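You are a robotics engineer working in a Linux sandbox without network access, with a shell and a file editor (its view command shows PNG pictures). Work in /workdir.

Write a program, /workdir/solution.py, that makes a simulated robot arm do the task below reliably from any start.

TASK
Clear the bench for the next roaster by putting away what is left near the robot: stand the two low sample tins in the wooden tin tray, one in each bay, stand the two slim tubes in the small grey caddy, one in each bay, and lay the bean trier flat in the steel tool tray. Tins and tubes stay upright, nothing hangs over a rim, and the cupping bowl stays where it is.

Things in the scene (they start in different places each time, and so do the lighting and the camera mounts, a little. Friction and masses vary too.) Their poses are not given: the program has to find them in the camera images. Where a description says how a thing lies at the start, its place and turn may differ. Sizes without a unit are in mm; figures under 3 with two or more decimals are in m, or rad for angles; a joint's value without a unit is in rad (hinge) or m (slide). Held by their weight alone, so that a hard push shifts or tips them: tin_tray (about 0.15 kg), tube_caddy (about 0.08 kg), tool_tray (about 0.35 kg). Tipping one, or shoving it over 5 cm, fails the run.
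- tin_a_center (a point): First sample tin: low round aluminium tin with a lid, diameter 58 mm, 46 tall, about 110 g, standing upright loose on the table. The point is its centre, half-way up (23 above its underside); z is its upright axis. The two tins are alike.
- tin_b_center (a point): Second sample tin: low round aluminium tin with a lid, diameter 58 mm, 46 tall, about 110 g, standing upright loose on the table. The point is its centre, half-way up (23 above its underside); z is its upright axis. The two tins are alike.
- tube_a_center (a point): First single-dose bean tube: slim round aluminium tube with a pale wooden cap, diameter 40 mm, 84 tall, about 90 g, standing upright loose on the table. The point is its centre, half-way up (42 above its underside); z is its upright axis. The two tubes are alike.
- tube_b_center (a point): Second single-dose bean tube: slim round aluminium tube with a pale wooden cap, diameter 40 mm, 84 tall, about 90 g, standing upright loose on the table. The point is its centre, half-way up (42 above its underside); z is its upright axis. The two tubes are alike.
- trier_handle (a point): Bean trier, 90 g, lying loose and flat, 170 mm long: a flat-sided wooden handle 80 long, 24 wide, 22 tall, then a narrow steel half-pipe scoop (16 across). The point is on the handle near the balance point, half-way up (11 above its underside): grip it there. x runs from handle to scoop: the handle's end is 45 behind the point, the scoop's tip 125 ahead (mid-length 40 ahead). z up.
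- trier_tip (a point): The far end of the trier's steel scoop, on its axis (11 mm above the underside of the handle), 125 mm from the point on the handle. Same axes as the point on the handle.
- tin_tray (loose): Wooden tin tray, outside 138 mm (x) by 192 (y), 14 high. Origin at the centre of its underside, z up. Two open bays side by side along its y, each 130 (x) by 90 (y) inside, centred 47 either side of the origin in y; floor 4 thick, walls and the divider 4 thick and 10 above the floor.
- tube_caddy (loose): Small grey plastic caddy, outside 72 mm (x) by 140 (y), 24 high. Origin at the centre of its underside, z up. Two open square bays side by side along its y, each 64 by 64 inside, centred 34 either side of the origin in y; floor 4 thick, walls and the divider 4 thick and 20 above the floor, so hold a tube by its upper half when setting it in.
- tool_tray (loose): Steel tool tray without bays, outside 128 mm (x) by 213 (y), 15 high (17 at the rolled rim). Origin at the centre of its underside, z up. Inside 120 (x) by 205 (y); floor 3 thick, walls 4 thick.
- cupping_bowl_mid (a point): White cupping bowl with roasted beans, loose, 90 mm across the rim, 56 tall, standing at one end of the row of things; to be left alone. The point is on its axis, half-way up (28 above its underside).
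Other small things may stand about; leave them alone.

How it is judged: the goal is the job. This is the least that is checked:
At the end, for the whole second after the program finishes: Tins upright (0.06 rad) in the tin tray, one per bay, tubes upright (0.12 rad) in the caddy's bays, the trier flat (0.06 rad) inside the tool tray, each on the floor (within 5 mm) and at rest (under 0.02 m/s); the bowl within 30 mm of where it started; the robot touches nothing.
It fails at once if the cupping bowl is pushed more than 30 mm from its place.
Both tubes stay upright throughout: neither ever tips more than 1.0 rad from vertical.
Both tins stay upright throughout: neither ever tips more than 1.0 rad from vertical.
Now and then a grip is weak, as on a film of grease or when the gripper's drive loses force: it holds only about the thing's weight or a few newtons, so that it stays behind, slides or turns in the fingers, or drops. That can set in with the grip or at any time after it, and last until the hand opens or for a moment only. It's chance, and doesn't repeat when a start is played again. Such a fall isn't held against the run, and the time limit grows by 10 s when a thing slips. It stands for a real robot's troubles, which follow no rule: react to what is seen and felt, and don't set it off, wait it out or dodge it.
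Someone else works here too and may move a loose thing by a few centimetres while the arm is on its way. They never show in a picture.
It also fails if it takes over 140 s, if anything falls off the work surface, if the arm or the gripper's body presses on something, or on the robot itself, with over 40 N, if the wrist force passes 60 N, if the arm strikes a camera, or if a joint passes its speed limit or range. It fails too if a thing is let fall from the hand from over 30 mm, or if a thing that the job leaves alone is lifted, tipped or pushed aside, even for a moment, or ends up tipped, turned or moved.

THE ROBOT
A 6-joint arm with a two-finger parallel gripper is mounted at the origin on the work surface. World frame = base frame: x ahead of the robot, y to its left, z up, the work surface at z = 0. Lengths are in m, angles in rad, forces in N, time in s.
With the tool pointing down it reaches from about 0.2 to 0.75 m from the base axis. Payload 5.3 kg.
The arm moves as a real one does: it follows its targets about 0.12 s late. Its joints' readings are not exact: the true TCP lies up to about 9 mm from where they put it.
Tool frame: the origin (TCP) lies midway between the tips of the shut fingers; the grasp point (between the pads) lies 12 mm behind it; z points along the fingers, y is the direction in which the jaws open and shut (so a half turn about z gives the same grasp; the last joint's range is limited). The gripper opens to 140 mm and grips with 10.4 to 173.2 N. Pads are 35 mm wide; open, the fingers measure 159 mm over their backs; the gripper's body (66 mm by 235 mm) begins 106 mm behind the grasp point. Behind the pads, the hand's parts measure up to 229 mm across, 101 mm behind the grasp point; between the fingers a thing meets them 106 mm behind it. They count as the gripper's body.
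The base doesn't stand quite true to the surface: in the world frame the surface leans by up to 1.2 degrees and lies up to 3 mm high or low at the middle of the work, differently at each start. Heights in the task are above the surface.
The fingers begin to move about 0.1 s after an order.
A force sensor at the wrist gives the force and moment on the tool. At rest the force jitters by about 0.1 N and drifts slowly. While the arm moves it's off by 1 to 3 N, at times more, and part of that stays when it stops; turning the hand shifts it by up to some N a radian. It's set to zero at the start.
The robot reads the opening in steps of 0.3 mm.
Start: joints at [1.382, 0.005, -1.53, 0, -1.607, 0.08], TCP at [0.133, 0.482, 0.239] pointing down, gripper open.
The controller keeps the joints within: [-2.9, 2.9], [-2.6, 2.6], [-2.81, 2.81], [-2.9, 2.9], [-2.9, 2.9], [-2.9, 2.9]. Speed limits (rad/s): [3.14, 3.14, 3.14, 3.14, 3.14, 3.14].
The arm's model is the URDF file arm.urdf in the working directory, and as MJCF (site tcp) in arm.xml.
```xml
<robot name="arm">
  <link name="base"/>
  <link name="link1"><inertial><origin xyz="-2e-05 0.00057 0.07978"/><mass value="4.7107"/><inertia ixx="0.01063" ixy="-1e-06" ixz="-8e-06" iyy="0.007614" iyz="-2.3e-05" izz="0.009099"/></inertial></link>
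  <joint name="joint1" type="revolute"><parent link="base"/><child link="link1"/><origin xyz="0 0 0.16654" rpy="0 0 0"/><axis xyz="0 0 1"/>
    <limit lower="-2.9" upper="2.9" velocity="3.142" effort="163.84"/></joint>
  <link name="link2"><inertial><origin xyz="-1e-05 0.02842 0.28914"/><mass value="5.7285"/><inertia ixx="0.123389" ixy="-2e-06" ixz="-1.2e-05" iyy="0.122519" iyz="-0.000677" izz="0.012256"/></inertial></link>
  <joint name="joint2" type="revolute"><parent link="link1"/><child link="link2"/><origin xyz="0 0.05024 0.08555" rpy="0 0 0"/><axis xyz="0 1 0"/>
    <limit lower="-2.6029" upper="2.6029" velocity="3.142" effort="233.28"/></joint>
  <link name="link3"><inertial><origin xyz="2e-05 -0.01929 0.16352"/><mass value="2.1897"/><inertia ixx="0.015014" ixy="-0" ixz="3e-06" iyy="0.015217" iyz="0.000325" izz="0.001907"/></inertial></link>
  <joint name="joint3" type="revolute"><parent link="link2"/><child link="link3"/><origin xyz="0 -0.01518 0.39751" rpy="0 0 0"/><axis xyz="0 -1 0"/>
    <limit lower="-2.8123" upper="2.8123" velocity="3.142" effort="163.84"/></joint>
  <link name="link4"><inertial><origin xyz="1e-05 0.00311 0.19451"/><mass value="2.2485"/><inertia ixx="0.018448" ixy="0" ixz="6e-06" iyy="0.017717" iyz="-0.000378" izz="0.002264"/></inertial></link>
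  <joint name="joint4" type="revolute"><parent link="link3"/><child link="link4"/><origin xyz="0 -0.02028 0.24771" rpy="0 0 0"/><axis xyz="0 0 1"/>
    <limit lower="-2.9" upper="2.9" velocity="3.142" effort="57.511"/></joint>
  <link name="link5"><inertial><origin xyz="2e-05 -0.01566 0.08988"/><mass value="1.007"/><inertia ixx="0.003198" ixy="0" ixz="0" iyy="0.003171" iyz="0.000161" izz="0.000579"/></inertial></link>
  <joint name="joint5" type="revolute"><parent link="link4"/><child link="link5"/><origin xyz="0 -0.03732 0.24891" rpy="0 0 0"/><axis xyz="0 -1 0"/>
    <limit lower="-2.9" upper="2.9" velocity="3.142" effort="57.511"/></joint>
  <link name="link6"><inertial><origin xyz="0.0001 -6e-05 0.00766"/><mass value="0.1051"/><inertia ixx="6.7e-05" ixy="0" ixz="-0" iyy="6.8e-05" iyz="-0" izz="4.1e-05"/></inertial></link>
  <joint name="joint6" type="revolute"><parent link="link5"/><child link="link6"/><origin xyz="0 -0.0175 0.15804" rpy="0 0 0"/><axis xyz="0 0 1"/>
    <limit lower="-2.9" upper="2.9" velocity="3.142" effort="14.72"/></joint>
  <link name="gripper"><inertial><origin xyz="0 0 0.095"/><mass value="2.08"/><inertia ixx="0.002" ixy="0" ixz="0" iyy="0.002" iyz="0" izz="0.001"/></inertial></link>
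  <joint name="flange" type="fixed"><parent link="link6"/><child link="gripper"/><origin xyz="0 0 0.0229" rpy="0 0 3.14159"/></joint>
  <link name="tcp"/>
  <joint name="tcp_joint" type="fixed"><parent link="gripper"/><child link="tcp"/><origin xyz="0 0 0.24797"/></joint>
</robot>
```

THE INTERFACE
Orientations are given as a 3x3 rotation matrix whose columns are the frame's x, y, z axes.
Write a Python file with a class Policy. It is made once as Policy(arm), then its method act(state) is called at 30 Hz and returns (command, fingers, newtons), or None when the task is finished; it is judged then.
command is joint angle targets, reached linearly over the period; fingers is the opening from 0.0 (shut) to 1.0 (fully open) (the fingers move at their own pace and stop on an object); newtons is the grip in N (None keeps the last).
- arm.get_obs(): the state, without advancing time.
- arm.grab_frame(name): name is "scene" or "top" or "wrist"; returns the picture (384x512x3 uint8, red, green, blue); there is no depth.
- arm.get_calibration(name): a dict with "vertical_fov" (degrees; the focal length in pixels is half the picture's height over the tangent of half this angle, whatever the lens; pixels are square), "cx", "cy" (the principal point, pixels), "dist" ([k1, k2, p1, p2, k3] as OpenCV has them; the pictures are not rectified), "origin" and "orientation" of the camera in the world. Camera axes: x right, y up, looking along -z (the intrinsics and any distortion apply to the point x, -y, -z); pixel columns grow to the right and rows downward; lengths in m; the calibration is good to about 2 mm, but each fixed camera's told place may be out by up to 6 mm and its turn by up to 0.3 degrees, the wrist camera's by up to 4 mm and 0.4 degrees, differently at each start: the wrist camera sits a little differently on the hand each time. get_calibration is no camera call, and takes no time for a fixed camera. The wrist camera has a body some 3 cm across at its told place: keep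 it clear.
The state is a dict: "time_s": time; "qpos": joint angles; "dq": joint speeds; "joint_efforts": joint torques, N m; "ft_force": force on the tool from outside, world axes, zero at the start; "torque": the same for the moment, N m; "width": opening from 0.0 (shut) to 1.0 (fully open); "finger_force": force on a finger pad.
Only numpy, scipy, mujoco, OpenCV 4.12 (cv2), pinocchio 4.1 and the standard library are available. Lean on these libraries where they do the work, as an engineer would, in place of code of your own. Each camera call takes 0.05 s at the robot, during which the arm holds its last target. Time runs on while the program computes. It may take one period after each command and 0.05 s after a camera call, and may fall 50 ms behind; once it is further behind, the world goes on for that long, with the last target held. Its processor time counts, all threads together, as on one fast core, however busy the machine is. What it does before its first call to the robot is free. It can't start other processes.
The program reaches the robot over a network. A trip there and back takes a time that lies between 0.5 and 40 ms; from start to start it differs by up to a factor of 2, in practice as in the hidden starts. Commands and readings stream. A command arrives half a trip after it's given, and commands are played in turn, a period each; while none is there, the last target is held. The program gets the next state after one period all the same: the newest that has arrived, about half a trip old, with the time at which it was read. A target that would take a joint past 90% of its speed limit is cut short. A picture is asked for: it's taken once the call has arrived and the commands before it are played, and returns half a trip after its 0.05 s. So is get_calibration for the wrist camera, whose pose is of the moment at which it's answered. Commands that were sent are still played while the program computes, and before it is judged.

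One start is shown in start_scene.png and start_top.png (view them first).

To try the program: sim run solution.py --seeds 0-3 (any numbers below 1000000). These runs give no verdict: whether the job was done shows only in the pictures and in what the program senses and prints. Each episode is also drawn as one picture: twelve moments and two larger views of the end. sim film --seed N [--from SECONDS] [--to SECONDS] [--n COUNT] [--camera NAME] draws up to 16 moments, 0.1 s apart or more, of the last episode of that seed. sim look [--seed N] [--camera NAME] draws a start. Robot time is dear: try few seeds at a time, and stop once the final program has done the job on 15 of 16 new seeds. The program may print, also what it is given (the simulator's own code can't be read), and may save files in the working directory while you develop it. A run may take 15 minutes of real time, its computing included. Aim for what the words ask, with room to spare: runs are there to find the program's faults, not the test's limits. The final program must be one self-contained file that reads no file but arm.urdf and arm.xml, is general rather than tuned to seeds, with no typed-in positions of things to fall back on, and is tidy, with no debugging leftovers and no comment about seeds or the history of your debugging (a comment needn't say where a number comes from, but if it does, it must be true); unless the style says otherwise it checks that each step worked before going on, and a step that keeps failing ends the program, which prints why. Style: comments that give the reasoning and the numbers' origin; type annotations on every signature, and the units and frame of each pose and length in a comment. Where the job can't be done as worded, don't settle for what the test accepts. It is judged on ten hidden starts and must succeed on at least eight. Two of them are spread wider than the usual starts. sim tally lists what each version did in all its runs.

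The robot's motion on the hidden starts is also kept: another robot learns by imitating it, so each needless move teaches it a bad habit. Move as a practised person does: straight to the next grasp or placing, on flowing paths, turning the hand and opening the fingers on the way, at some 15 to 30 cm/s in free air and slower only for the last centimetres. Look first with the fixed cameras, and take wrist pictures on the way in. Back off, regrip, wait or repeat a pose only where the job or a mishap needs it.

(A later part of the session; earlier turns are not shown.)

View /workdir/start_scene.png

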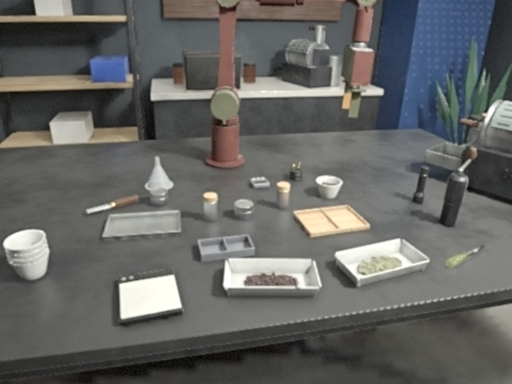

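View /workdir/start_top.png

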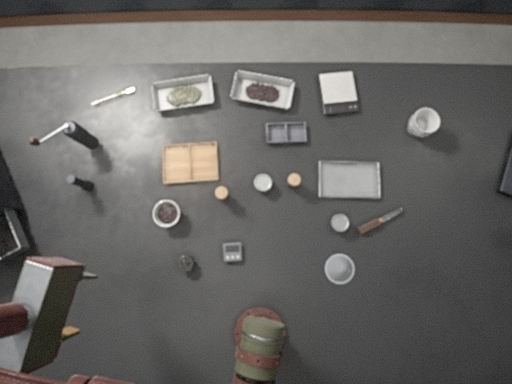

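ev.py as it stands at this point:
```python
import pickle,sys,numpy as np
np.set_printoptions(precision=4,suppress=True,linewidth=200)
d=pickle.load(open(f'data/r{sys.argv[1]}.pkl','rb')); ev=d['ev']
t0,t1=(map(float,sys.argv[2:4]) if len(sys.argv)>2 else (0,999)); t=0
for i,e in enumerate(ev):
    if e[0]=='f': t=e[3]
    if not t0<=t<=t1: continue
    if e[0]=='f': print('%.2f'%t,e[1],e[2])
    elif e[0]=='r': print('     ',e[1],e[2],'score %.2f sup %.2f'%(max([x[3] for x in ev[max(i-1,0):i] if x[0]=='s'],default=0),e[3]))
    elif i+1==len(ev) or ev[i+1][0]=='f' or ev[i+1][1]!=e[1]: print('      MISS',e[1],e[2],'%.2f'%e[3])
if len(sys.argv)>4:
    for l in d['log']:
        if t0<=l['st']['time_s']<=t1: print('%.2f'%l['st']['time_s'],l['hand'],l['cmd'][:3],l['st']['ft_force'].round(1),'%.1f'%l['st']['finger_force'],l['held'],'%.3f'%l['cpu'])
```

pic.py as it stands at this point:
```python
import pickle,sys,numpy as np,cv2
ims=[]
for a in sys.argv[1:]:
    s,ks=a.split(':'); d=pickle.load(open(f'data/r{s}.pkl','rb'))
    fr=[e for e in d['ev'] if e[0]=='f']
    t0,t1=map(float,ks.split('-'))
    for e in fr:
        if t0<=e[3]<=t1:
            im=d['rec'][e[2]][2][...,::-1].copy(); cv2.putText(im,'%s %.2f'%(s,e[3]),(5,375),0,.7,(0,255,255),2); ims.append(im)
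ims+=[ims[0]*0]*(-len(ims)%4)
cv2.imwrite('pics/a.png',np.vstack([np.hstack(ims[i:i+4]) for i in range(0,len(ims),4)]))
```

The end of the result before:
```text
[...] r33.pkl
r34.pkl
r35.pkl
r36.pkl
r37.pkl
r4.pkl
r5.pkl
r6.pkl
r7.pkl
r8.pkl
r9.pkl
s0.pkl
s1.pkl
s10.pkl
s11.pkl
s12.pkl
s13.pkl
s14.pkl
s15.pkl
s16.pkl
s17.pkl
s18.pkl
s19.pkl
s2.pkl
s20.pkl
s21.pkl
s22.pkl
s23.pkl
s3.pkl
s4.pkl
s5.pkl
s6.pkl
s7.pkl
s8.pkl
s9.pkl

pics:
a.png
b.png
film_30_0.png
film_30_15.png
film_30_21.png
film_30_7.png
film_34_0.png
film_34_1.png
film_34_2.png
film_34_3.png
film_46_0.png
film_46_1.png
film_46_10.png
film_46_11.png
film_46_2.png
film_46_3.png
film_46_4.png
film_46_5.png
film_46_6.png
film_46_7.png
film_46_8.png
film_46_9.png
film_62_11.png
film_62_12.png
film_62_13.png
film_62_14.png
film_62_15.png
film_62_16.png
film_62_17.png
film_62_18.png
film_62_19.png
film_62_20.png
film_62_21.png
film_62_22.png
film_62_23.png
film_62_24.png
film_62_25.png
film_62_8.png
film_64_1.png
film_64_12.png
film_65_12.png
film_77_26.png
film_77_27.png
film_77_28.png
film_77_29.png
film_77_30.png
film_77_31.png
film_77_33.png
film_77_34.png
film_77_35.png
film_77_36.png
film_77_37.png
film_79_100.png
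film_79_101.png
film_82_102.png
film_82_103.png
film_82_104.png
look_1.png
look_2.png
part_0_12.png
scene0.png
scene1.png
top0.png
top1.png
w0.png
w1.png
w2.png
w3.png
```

```bash
cd /workdir && sed -n 308,350p solution.py; echo ......; sed -n 925,1014p solution.py
```

```bash
cd /workdir && OMP_NUM_THREADS=1 python ev.py 30 0 10; OMP_NUM_THREADS=1 python pic.py 30:0-9
```

```text
        """The share of a thing's outline that is in sight."""
        return self.shows(self.camera.project(thing.to_world(thing.shape.edges[:, :3]))).mean()


class Picture(View):
    """A frame, prepared for matching."""

    def __init__(self, frame: Array, camera: Camera) -> None:
        super().__init__(camera)
        self.colour = cv2.GaussianBlur(frame.astype(np.float32), (0, 0), 0.75)
        # Logarithms make contrast independent of the lighting: brightness, and red over blue.
        mix = np.array([[1 / 3, 1 / 3, 1 / 3], [1, 0, -1]], np.float32)
        self.tone = cv2.transform(cv2.log(self.colour + 10), mix)
        self.grey = float(np.percentile(self.tone[:280:8, ::8, 1], 30))  # the bench's own tint

    def plan_view(self, xs: Array, ys: Array, z: float) -> tuple[Array, Array]:
        """Tone and visibility on the level grid xs by ys at height z (m, world); rows are y."""
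        grid = np.stack(np.broadcast_arrays(xs[None], ys[:, None], z), -1)
        pixels = self.camera.project(grid).astype(np.float32)
        return (cv2.remap(self.tone, pixels, None, cv2.INTER_LINEAR, None, cv2.BORDER_REPLICATE),
                cv2.remap(self.clear, pixels, None, cv2.INTER_NEAREST))


def structure(tone: Array) -> tuple[Array, Array, Array]:
    """The structure tensor (xx, yy, xy) of a plan view, per cell."""
    gx, gy = cv2.Sobel(tone, -1, 1, 0, scale=1 / 8), cv2.Sobel(tone, -1, 0, 1, scale=1 / 8)
    return tuple(p[..., 0] + p[..., 1] for p in (gx * gx, gy * gy, gx * gy))


def template(shape: Shape, yaw: float, cell: float, size: tuple[int, int]) -> Array:
    """The shape at this yaw (rad) on a grid of `cell` m, its origin in cell 0, 0, wrapping round.

    Two layers hold the edges' direction as a doubled angle, so that it doesn't matter whether
    a thing is lighter or darker than the bench. The third holds its colours, the fourth its rim.
    """
    rotation = turn(yaw)[:2, :2]
    layers = np.zeros((4, *size), np.float32)
    column, row = np.rint(shape.edges[:, :2] @ rotation.T / cell).astype(int).T
    tx, ty = (shape.edges[:, 3:5] @ rotation.T).T
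    np.add.at(layers[0], (row, column), (tx * tx - ty * ty) / len(tx))
    np.add.at(layers[1], (row, column), 2 * tx * ty / len(tx))
    column, row = np.rint(shape.face[:, :2] @ rotation.T / cell).astype(int).T
    np.add.at(layers[2], (row, column), 0.25 * shape.face[:, 2] / len(row))
......
        return self.surface.height(thing.pose) + max(floors, default=0.0)

    def _note_height(self, thing: Thing) -> None:
        """Learn the bench's height from a thing just measured close up."""
        if thing.shape.ranging:
            z = thing.pose[Z] - self._ground(thing) + self.surface.height(thing.pose)
            self.surface.samples.append(np.r_[thing.pose[:2], z, thing.shape.ranging])

    def _carried_pose(self, hand: Array) -> Array:
        """The held thing's pose (world) when the hand is at this pose."""
        return np.r_[hand[:3] + turn(hand[YAW]) @ self.in_hand[:3], hand[YAW] + self.in_hand[YAW]]

    def _measure_hold(self, picture: Picture, hand: Array) -> None:
        """Update where the held thing is in the fingers, and how far it has slid out of them."""
        item = self.held
        item.pose = self._carried_pose(hand)
        # It can only slide along the fingers. A slide must fit clearly better than none.
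        pose, support = refine(picture, item.shape, item.pose, 0.002, 0.0005)
        if support < 0.8:
            lower = [refine(picture, item.shape, item.pose - drop * np.eye(4)[Z], 0.002, 0.0005)
                     for drop in np.arange(0.005, item.shape.top - item.shape.tips, 0.004)]
            pose, support = max([(pose, support + 0.15), *lower], key=lambda fit: fit[1])
        if support > 0.7:
            self.slid += item.pose[Z] - pose[Z]
            self.in_hand[Z] += pose[Z] - item.pose[Z]
            item.pose = pose

    # ---- what to do next, and how

    def _home(self, item: Thing) -> Thing:
        """The container that an item belongs in."""
        return next(t for t in self.things if t.shape.name == item.shape.home)

    def _bay_of(self, item: Thing, spare: float) -> float | None:
        """The bay (its y, m) that the item is in with `spare` m to the walls, if any."""
        home = self._home(item)
        ends = TRIER_ENDS if item.shape is TRIER else (0.0,)
        points = home.to_own(item.to_world(np.outer(ends, (1, 0, 0))))[:, :2]
        return next((bay for bay in home.shape.bays
                     if (abs(points - (0, bay)) + spare < item.shape.slack).all()), None)

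    def _free_bays(self, item: Thing) -> list[float]:
        """The bays (their y, m) that no other item is in."""
        used = [self._bay_of(t, -0.01) for t in self.things if t.shape is item.shape and t is not item]
        return [bay for bay in self._home(item).shape.bays if bay not in used]

    def _next_item(self, last: Thing | None) -> Thing | None:
        """The first stop of the shortest tour over what is left; its bay goes into self.bay.

        The last item is taken again if it is not yet in its place.
        The trier comes last: it is the lowest, and by then the bench's height is known best.
        """
        left = [t for t in self.things if t.shape.home and not t.stowed]
        if not left:
            return None
        tours = []
        trier = [t for t in left if t.shape is TRIER]
        spots = {t: {bay: self._home(t).to_world(np.array([0, bay, 0]))[:2]
                     for bay in self._free_bays(t)} for t in left}
        # Worth a detour of 0.1 m: each mm by which the room for the fingers is under 8 mm.
        handicap = {t: 100 * max(0.0, 0.008 - self._choose_grasp(t)[1]) - (t is last) for t in left}
        for order in itertools.permutations([t for t in left if t.shape is not TRIER]):
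            order = [*order, *trier]
            for bays in itertools.product(*(spots[t] for t in order)):
                if len({(t.shape.name, bay) for t, bay in zip(order, bays)}) == len(order):
                    stops = [self.motion.lead[:2]]
                    for t, bay in zip(order, bays):
                        stops += [t.pose[:2], spots[t][bay]]
                    length = sum(map(math.dist, stops, stops[1:])) + handicap[order[0]]
                    tours.append((length, order[0], bays[0]))
        _, item, self.bay = min(tours, key=lambda tour: tour[0])
        return item

    def _obstacles(self, without: Thing | None) -> Array:
        """The discs (world) of everything on the bench but one thing."""
        return np.vstack([self.strangers, *(t.bulk() for t in self.things if t is not without)])

    def _best_hand(self, options: Array, item: Thing, costs: Array | float = 0.0
                   ) -> tuple[Array, float]:
        """The hand pose that best trades turning against room for the fingers, and that room (m)."""
        obstacles = self._obstacles(item)
        close = np.hypot(*(obstacles[:, :2] - options[0, :2]).T) < 0.2
        obstacles = obstacles[close & (obstacles[:, 3] > options[0, Z] - 0.003)]
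        room = finger_room(options, obstacles)
        # A stranger may be just a shadow: it is shunned, but never at the cost of a known thing.
        room = np.where(obstacles[:, 3] == STRANGER_HEIGHT, 0.012 + 0.4 * np.maximum(room, -0.01),
                        room).min(1, initial=1.0)
        twist = abs(options[:, YAW] - np.arctan2(options[:, Y], options[:, X]))
        # In rad of turning: each mm of room under 22 mm is worth 0.1, and under 8 mm far more.
        costs = (costs + abs(options[:, YAW] - self.motion.route[-1, YAW]) + 0.3 * twist ** 2
```

```text
0.00 wrist 1
0.00 top 2
0.00 top 3
      tin tray [0.6663 0.0364 0.     0.021 ] score 0.83 sup 1.00
      tube [ 0.5452 -0.0678  0.     -0.    ] score 0.94 sup 1.00
      tube [ 0.4066  0.2788  0.     -0.    ] score 0.91 sup 1.00
      tool tray [0.56   0.3164 0.     3.0562] score 0.95 sup 0.96
      tin [ 0.4426  0.065   0.     -0.    ] score 0.97 sup 1.00
      tin [ 0.5111 -0.1457  0.     -0.    ] score 0.96 sup 1.00
      caddy [ 0.5285 -0.3339 -0.      0.0361] score 0.72 sup 0.90
      bowl [ 0.2968 -0.3702 -0.      0.    ] score 0.50 sup 0.92
      trier [ 0.4158  0.4497 -0.      4.0169] score 0.55 sup 0.95
2.48 wrist 5
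      tube [0.4178 0.2865 0.0032 0.    ] score 0.96 sup 0.88
      tube [ 0.407   0.2805  0.0051 -0.    ] score 0.00 sup 0.19
3.42 wrist 7
      tube [0.4175 0.2869 0.0035 0.    ] score 0.00 sup 0.69
4.01 wrist 9
      tube [0.4148 0.2844 0.0196 1.3018] score 0.00 sup 0.66
      tube [0.4147 0.2841 0.0178 1.3018] score 0.00 sup 0.46
      tube [0.4151 0.2842 0.0114 1.3018] score 0.00 sup 0.51
      tube [0.415  0.2844 0.0065 1.3018] score 0.00 sup 0.63
      tube [0.4148 0.2841 0.0044 1.3018] score 0.00 sup 0.62
      tube [0.4149 0.2841 0.0006 1.3018] score 0.00 sup 0.36
      tube [ 0.415   0.2843 -0.005   1.3018] score 0.00 sup 0.36
      tube [ 0.415   0.2843 -0.0096  1.3018] score 0.00 sup 0.44
      tube [ 0.415   0.2842 -0.0121  1.3018] score 0.00 sup 0.46
      tube [ 0.4148  0.2844 -0.0174  1.3018] score 0.00 sup 0.47
      tube [ 0.415   0.2843 -0.0213  1.3018] score 0.00 sup 0.37
6.56 wrist 11
      tube [ 0.5376 -0.3419  0.0651  1.0979] score 0.00 sup 0.67
      tube [ 0.5376 -0.3422  0.0628  1.0979] score 0.00 sup 0.34
      tube [ 0.5377 -0.3419  0.0557  1.0979] score 0.00 sup 0.67
      tube [ 0.5377 -0.3419  0.0515  1.0979] score 0.00 sup 0.41
      tube [ 0.5376 -0.3421  0.0488  1.0979] score 0.00 sup 0.63
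      tube [ 0.5377 -0.342   0.0441  1.0979] score 0.00 sup 0.36
      tube [ 0.5377 -0.3419  0.0394  1.0979] score 0.00 sup 0.44
      tube [ 0.5377 -0.342   0.0358  1.0979] score 0.00 sup 0.40
      tube [ 0.5377 -0.342   0.0321  1.0979] score 0.00 sup 0.58
      tube [ 0.5376 -0.3418  0.0271  1.0979] score 0.00 sup 0.57
      tube [ 0.5378 -0.342   0.0236  1.0979] score 0.00 sup 0.40
      caddy [ 0.5315 -0.2752  0.0056  0.0313] score 0.69 sup 0.48
      caddy [ 0.533  -0.3242  0.0054  0.0325] score 0.00 sup 0.55
      caddy [ 0.5315 -0.2752  0.0055  0.0321] score 0.00 sup 0.47
      caddy [ 0.5315 -0.2752  0.0055  0.0317] score 0.00 sup 0.47
      caddy [ 0.5315 -0.2752  0.0056  0.0303] score 0.00 sup 0.48
      caddy [ 0.5315 -0.2751  0.0056  0.0305] score 0.00 sup 0.48
7.48 wrist 13
      MISS tube [ 0.5581 -0.3892  0.0093  0.    ] 0.06
8.37 wrist 15
      MISS tube [ 0.5261 -0.3972  0.0093  0.    ] 0.13
9.42 wrist 17
      MISS tube [ 0.5261 -0.4012  0.0093  0.    ] 0.15
```

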